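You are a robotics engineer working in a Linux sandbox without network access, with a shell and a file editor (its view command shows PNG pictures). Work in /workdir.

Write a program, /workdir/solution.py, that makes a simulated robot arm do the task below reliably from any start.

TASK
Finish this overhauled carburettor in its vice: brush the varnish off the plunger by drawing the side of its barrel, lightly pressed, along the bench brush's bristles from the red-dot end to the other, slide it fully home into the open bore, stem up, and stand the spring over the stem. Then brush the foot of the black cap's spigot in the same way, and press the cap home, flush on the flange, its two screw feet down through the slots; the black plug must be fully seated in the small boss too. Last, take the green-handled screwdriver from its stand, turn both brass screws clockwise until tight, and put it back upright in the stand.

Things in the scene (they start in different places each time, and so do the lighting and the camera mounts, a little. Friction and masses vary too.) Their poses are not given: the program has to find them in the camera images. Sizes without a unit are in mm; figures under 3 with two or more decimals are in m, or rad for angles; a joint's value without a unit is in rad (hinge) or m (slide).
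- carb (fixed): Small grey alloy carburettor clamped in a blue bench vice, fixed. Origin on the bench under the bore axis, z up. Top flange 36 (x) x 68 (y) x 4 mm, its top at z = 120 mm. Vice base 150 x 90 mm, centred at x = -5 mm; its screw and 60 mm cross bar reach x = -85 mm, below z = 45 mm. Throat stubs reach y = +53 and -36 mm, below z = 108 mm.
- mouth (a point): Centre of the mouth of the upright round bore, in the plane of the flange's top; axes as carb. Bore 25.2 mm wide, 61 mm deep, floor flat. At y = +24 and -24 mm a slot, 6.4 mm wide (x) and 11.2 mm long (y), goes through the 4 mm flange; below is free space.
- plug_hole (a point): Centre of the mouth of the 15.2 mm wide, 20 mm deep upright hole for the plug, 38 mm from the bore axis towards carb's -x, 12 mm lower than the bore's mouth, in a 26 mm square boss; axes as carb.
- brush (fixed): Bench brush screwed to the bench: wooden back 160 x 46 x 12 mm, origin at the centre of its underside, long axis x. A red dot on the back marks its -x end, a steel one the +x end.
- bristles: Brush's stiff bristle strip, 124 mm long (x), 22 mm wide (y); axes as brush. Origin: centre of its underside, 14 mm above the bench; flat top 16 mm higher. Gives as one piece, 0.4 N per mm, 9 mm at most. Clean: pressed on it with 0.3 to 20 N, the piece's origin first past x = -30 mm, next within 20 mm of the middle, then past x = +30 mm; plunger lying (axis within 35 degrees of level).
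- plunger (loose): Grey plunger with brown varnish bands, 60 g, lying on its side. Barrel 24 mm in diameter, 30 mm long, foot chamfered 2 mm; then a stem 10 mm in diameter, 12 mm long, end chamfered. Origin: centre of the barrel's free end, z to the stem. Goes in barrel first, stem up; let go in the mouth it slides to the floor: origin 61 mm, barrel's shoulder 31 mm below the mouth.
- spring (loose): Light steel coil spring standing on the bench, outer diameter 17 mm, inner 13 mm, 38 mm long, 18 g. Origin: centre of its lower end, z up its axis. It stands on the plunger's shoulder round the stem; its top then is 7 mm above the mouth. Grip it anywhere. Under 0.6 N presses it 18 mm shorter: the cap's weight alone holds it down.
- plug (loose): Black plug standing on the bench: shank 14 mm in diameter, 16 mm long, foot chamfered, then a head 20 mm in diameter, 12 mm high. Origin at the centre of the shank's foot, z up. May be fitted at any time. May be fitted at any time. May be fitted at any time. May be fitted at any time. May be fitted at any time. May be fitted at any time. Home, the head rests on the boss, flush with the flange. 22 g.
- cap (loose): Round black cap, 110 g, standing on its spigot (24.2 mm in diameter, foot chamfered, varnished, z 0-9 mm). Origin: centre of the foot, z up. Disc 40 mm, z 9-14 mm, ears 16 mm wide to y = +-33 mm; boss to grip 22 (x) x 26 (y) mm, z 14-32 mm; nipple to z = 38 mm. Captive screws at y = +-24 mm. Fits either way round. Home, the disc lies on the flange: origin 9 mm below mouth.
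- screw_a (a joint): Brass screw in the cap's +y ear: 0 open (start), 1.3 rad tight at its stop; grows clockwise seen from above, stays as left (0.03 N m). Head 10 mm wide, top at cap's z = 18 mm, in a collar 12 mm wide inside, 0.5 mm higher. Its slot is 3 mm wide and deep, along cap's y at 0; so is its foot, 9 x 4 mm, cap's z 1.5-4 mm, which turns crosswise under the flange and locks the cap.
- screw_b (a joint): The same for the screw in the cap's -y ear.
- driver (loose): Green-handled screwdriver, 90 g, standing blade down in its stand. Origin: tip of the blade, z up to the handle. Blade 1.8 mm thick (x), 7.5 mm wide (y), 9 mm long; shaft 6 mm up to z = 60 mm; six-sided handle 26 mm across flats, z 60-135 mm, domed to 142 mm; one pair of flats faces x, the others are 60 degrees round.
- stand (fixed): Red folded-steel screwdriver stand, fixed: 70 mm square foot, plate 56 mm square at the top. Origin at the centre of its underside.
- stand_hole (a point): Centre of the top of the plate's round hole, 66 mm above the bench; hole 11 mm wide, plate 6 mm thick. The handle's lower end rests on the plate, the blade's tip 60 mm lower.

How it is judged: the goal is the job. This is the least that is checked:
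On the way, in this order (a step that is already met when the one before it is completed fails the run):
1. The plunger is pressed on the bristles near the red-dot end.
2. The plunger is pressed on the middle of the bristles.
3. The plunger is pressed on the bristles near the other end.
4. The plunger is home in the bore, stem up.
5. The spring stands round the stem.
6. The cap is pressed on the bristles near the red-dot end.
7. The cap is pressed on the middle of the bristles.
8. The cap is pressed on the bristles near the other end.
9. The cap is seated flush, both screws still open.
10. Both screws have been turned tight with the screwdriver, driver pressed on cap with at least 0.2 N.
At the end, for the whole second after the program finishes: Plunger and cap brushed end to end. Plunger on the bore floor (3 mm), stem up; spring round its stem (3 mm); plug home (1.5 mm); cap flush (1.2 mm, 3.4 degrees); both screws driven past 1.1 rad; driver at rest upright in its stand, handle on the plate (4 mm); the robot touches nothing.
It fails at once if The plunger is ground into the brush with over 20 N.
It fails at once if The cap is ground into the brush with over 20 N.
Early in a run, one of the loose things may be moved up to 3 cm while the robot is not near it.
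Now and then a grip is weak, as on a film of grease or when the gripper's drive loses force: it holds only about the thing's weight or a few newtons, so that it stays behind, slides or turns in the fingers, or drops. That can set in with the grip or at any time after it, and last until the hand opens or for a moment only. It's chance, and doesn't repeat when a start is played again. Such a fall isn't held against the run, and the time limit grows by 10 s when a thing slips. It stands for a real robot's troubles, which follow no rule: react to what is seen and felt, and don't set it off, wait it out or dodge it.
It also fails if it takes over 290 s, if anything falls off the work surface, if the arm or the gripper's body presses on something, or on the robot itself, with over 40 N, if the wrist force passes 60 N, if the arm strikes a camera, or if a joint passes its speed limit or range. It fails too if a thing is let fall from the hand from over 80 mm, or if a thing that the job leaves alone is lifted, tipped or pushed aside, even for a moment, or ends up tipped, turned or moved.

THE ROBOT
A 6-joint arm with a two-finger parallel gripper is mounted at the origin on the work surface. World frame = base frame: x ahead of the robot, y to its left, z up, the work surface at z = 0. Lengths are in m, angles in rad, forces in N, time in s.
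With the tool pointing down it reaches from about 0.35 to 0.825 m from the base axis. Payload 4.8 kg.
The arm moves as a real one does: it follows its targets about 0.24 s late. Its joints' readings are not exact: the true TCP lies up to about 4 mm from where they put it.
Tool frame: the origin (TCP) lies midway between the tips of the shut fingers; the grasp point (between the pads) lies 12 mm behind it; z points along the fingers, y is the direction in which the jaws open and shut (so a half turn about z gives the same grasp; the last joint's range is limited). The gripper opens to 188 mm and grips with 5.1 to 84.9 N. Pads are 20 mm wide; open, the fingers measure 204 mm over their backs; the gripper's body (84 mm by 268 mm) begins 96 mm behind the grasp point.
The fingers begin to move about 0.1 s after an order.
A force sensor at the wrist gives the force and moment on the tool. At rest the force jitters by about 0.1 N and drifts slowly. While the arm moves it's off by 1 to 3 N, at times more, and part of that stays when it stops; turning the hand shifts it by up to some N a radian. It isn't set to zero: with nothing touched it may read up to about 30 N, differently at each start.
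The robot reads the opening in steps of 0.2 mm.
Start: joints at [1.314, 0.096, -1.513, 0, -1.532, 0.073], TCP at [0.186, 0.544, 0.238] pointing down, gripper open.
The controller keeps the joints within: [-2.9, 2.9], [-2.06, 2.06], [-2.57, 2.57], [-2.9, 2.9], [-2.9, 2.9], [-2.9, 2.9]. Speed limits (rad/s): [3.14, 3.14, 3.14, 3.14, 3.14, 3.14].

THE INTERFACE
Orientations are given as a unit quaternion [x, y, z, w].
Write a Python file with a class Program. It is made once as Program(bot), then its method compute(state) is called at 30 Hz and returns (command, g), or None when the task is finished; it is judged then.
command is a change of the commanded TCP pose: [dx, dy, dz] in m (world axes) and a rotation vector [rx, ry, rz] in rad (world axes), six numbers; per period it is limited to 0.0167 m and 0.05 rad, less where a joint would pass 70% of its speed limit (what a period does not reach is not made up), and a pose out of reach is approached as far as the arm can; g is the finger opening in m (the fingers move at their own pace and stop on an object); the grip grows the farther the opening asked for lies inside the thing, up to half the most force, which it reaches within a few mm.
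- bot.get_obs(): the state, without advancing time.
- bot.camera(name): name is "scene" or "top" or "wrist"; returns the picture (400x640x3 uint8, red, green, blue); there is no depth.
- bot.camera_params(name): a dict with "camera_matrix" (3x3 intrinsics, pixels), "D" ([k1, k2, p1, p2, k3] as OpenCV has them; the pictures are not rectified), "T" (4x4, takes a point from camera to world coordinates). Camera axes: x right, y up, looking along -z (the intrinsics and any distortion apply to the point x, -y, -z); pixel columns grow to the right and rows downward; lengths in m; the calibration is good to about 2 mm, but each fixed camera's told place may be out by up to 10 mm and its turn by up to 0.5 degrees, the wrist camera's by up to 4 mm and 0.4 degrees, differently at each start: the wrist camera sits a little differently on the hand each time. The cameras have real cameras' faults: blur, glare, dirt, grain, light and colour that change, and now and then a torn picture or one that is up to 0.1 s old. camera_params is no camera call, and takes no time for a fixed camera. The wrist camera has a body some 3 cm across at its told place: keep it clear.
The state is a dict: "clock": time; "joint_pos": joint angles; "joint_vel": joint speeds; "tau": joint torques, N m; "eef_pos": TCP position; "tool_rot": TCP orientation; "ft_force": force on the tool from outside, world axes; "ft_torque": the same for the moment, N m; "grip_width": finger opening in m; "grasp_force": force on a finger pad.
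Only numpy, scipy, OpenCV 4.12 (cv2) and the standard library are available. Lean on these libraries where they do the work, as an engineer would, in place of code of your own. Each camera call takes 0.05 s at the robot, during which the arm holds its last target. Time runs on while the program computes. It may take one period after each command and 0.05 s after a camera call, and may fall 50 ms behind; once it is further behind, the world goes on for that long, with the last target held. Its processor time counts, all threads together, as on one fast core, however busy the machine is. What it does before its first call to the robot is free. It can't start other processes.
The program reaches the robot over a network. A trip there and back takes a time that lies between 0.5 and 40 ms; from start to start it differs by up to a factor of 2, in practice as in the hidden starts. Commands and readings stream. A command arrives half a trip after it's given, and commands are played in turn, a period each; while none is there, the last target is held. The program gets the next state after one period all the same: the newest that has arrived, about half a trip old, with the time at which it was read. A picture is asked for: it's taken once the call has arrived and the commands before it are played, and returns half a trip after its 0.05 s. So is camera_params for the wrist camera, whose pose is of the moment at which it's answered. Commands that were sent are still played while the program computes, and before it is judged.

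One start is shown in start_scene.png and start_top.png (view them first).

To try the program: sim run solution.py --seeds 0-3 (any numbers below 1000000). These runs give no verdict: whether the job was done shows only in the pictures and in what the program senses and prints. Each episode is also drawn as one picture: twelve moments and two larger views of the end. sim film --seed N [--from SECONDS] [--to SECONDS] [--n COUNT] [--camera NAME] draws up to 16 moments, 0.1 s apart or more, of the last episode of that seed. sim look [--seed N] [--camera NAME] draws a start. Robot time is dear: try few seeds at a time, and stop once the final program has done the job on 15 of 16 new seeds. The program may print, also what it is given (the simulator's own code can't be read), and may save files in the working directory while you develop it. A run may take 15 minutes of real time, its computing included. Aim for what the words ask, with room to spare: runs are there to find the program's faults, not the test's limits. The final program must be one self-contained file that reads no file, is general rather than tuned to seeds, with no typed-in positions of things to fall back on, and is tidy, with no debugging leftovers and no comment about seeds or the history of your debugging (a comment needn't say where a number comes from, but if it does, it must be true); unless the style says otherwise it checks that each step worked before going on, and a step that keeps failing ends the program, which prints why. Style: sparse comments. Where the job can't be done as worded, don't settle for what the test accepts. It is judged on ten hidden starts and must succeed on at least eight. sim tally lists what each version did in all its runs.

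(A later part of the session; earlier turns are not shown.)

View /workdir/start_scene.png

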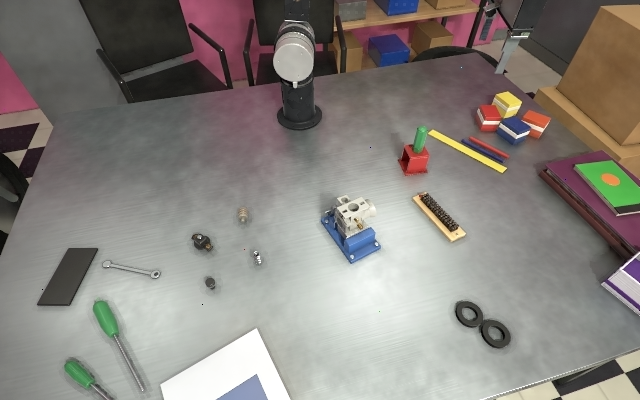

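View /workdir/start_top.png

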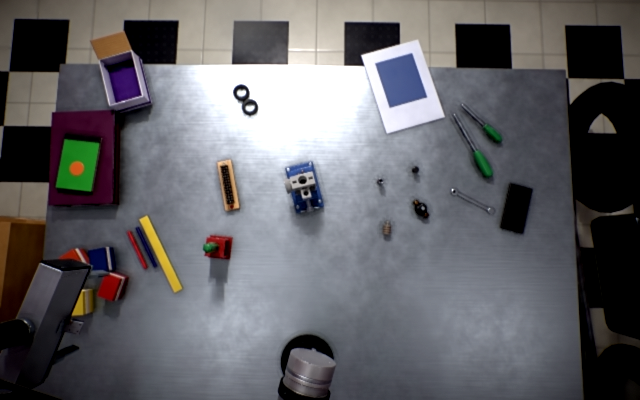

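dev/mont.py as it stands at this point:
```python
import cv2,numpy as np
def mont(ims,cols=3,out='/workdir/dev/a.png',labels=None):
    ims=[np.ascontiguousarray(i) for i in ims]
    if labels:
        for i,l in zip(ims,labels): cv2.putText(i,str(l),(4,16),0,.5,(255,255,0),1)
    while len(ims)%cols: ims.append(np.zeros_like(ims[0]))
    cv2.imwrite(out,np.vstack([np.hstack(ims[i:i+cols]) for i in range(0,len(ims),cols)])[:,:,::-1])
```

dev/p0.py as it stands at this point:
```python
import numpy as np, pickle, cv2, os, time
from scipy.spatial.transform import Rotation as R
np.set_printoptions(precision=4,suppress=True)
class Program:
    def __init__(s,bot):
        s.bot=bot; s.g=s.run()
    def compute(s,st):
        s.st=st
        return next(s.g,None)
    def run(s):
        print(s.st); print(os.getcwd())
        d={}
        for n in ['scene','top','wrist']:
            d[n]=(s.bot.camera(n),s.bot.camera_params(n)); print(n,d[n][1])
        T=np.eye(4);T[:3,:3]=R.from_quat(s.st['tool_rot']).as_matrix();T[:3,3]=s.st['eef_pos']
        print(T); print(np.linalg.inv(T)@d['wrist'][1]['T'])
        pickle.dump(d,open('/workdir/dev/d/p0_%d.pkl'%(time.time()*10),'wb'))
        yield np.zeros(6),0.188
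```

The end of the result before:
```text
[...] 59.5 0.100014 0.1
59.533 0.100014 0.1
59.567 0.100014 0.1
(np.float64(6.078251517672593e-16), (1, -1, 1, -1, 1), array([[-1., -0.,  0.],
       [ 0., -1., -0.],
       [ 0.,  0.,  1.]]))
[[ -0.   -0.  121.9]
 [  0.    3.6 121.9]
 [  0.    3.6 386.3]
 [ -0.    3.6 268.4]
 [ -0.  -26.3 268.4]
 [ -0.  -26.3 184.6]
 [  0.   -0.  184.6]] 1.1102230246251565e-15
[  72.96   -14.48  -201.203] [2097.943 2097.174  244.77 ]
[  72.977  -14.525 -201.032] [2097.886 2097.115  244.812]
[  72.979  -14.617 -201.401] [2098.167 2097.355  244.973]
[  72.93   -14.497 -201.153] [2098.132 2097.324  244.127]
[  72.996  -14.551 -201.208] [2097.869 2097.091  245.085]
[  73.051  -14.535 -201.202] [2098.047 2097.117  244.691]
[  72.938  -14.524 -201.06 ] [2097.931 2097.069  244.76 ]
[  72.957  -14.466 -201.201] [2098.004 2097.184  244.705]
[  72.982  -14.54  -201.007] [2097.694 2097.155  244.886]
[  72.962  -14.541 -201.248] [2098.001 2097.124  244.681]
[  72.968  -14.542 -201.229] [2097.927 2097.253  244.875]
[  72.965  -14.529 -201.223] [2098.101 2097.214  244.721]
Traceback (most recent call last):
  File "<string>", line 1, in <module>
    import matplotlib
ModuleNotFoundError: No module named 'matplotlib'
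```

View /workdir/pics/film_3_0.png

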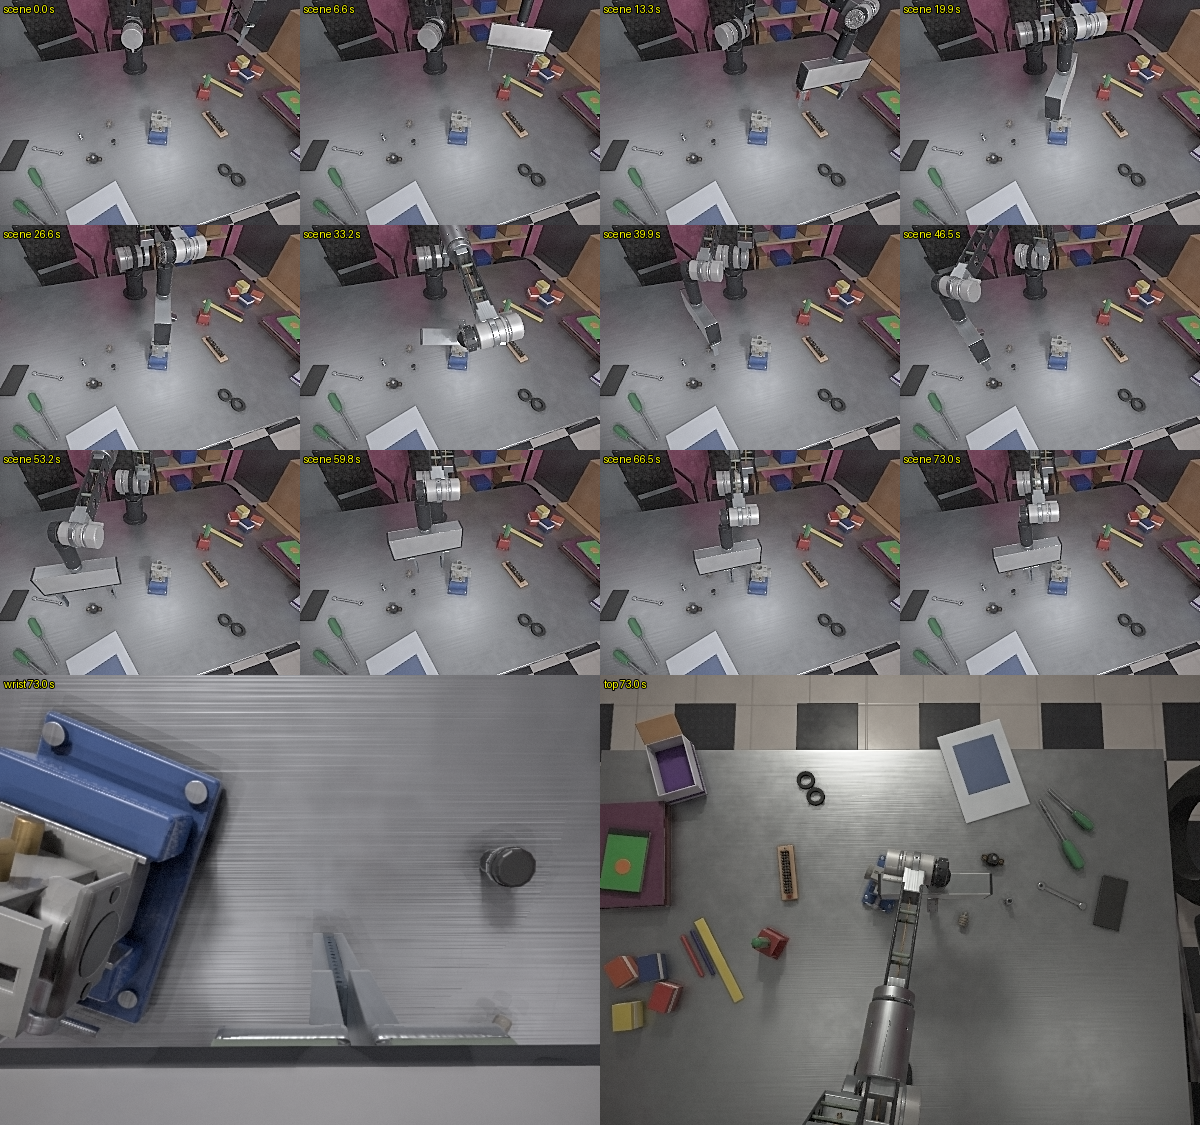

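```bash
cd /workdir; rm dev/d/p0*; sed -i "s/print(s.st); print(os.getcwd())/pass/; s/; print(n,d\[n\]\[1\])//; /print(T)/d" dev/p0.py; sim run dev/p0.py --seeds 0-15 | tail -1; cd dev; python3 -c "
import pickle,glob;from mont import *
fs=sorted(glob.glob('d/p0*'));print(len(fs))
mont([cv2.resize(pickle.load(open(f,'rb'))['top'][0][100:300,160:480],None,fx=1.5,fy=1.5,interpolation=2) for f in fs],4,'a.png')
l,p=pickle.load(open('d/p1.pkl','rb'))
def z(i,u,v,h=50): return cv2.resize(p[i][1][v-h:v+h,u-h:u+h],(480,480),interpolation=2)
mont([z(14,340,205),z(15,325,220),z(16,320,200),z(17,305,240),z(14,535,135),z(18,340,205),z(20,338,210),z(21,325,225),z(8,350,225,75),z(9,350,240,75),z(2,330,210,60),z(1,335,200,60),z(1,160,275,60),z(1,540,275,60),z(24,350,280,60),z(6,350,260)],4,'b.png')"
```

View /workdir/dev/a.png

View /workdir/dev/b.png

```text
16 run
16
```

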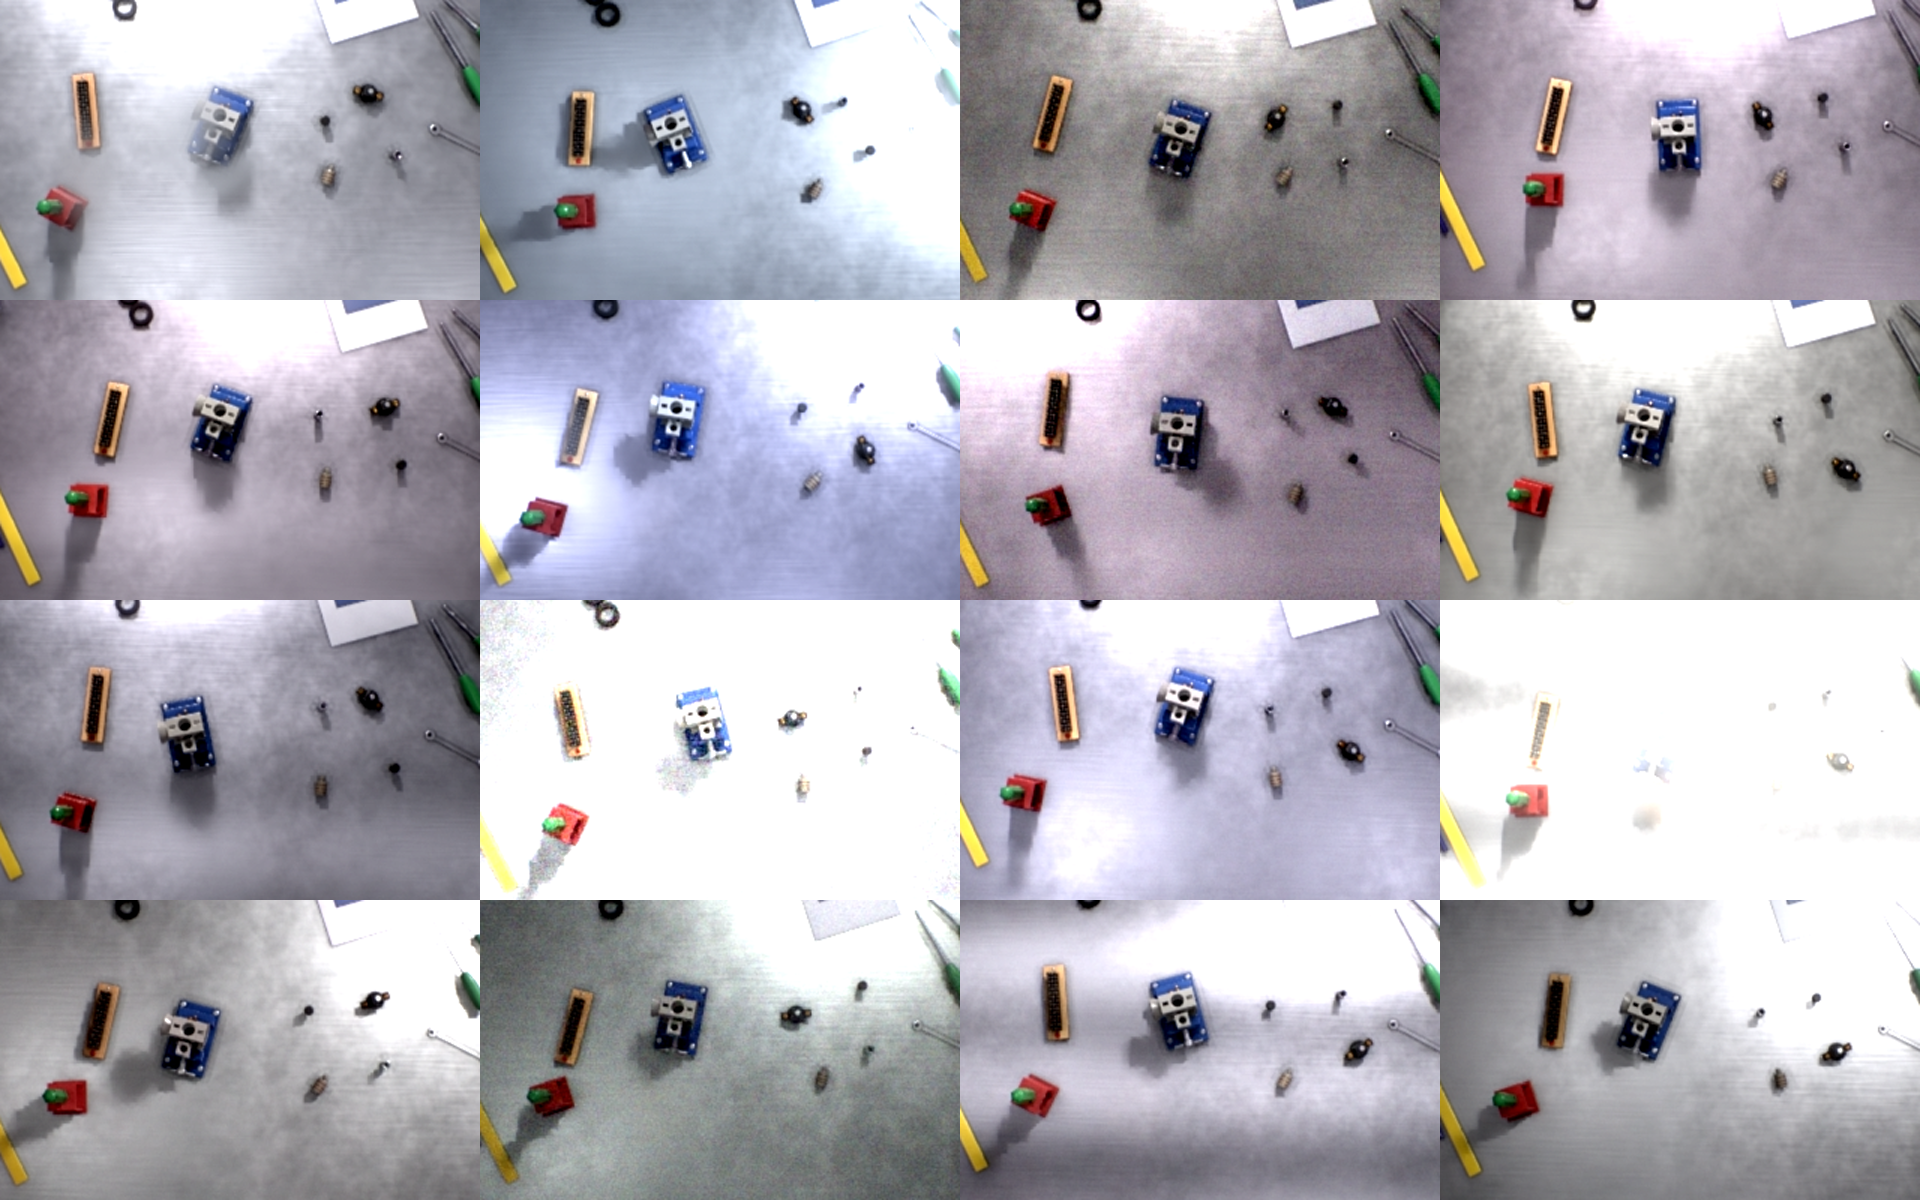

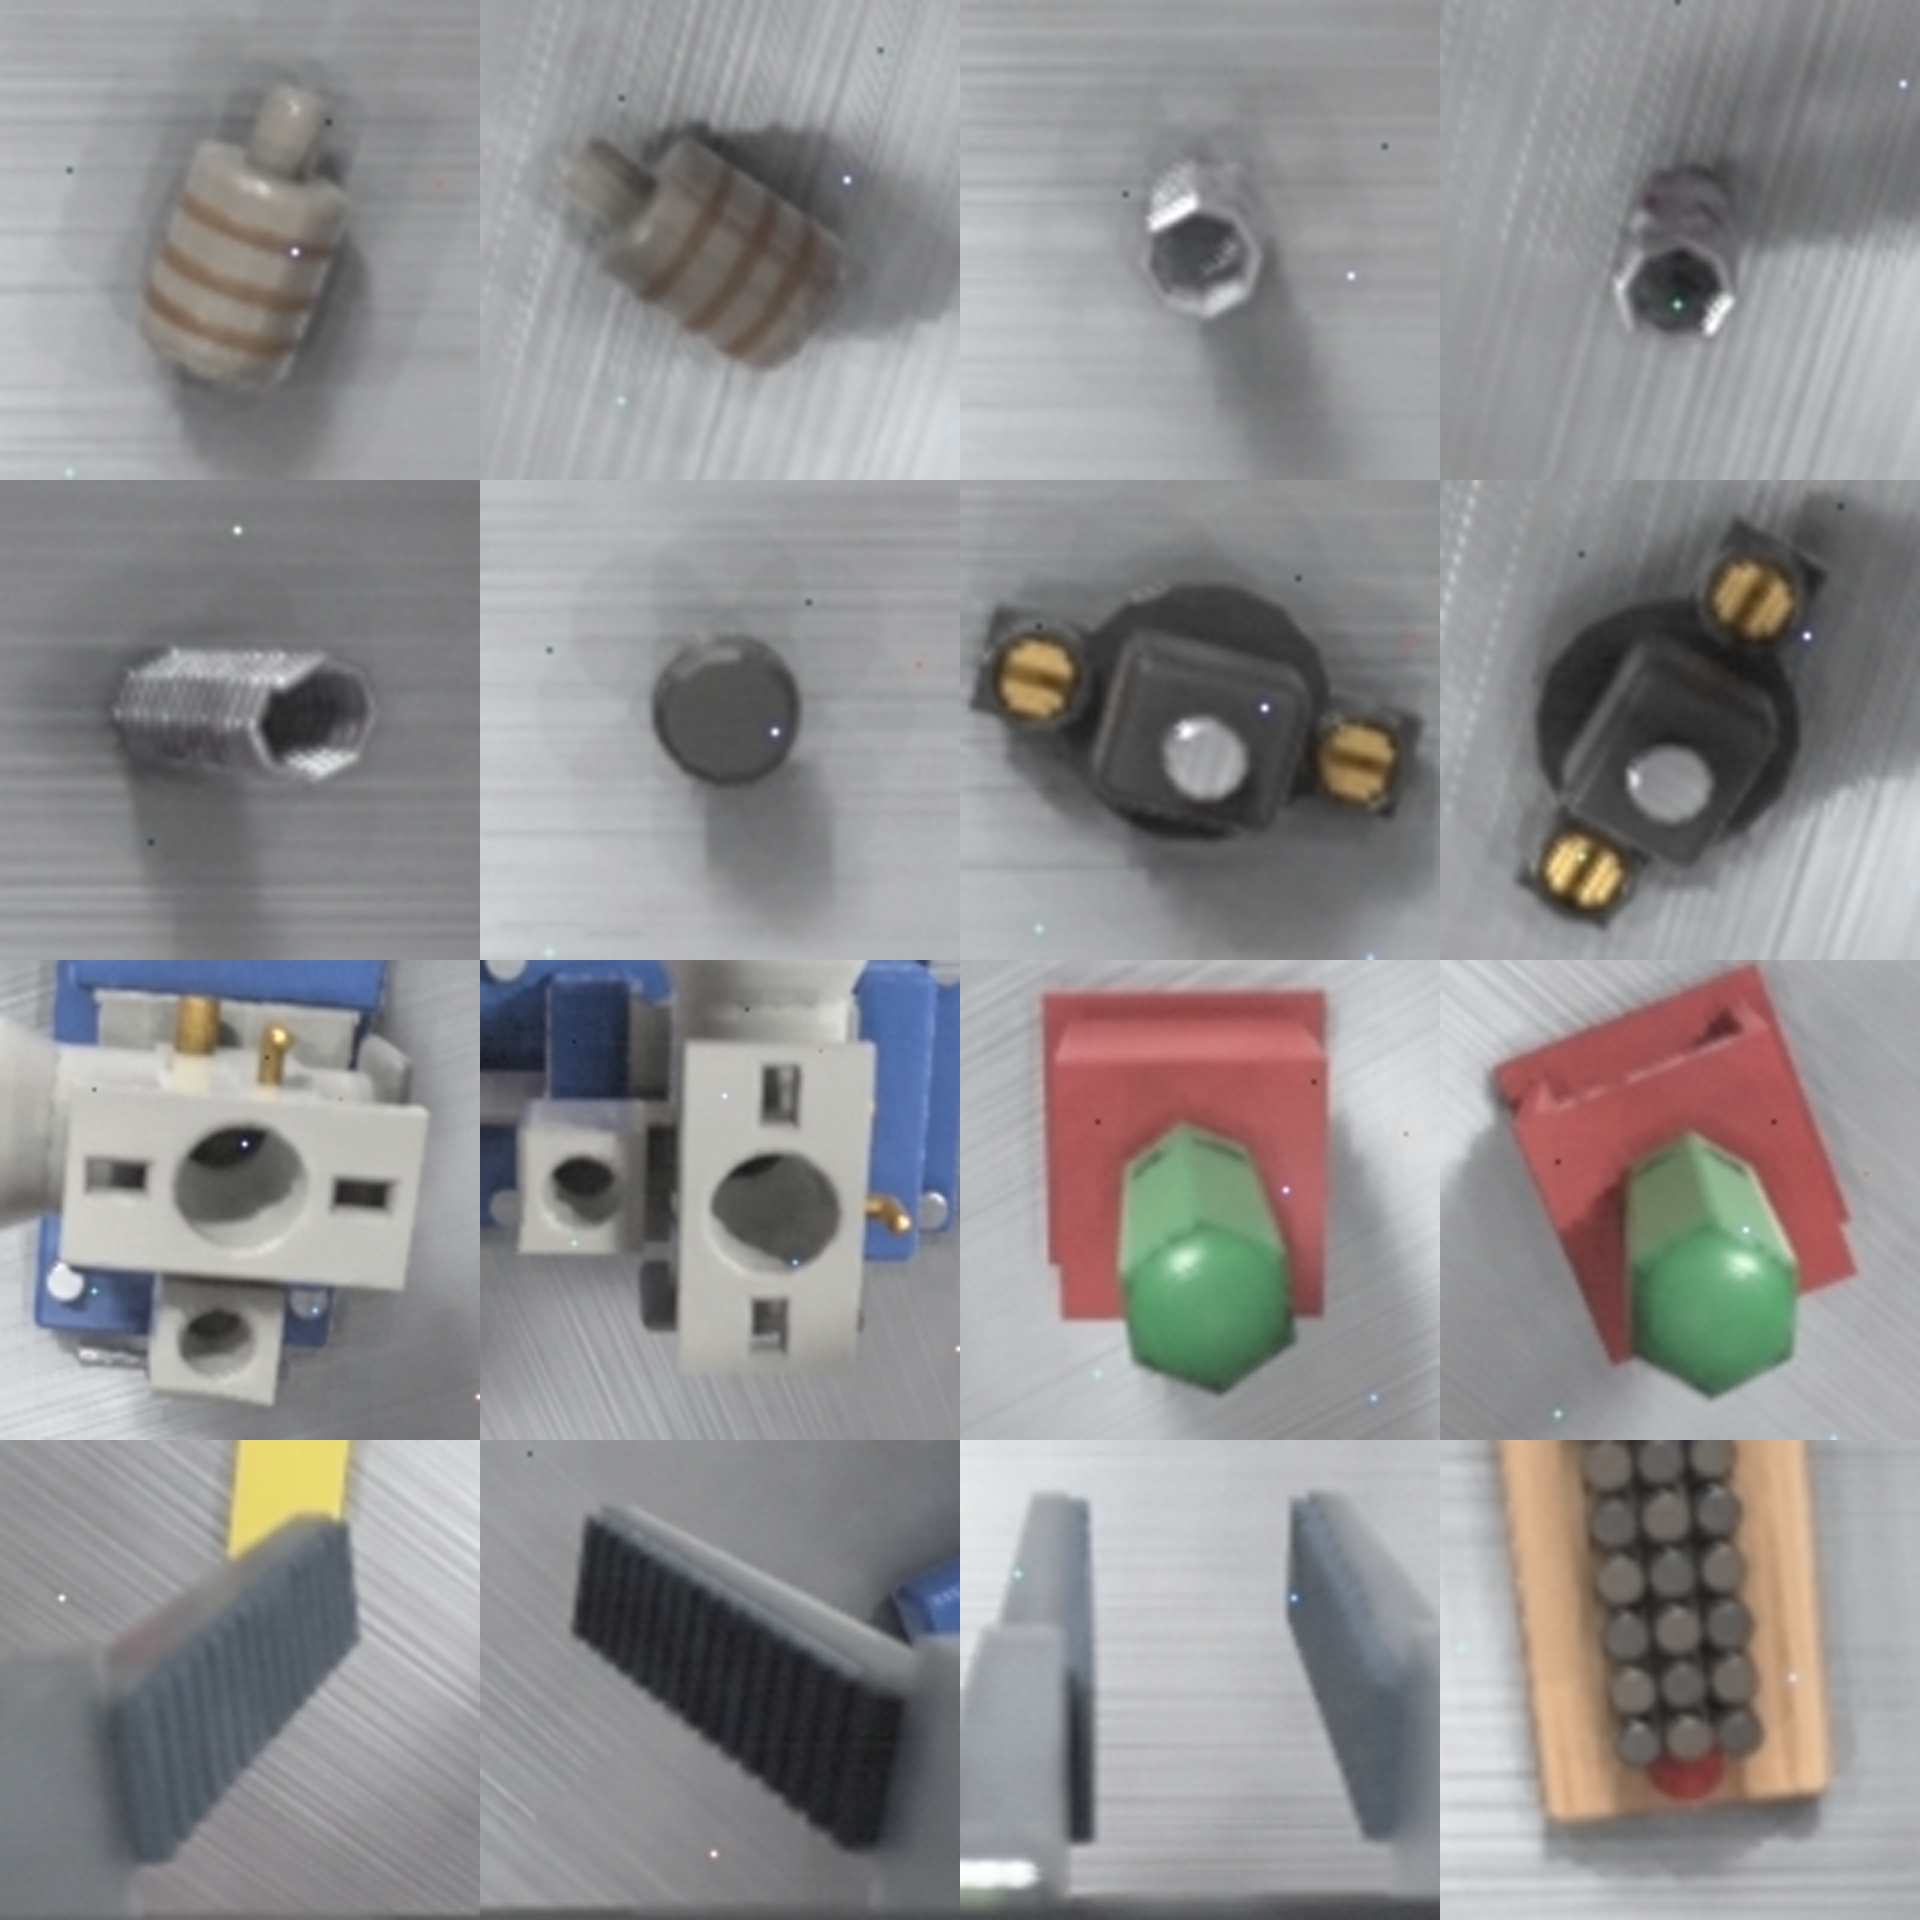

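```bash
cd /workdir/dev; python3 -c "
import pickle,glob;from mont import *
fs=sorted(glob.glob('d/p0*'))
mont([cv2.resize(pickle.load(open(f,'rb'))['scene'][0][100:320,150:502],(480,300),interpolation=2) for f in fs],4,'a.png')
mont([cv2.resize(pickle.load(open(f,'rb'))['wrist'][0],(480,300),interpolation=3) for f in fs],4,'b.png')"
```

View /workdir/dev/a.png

View /workdir/dev/b.png

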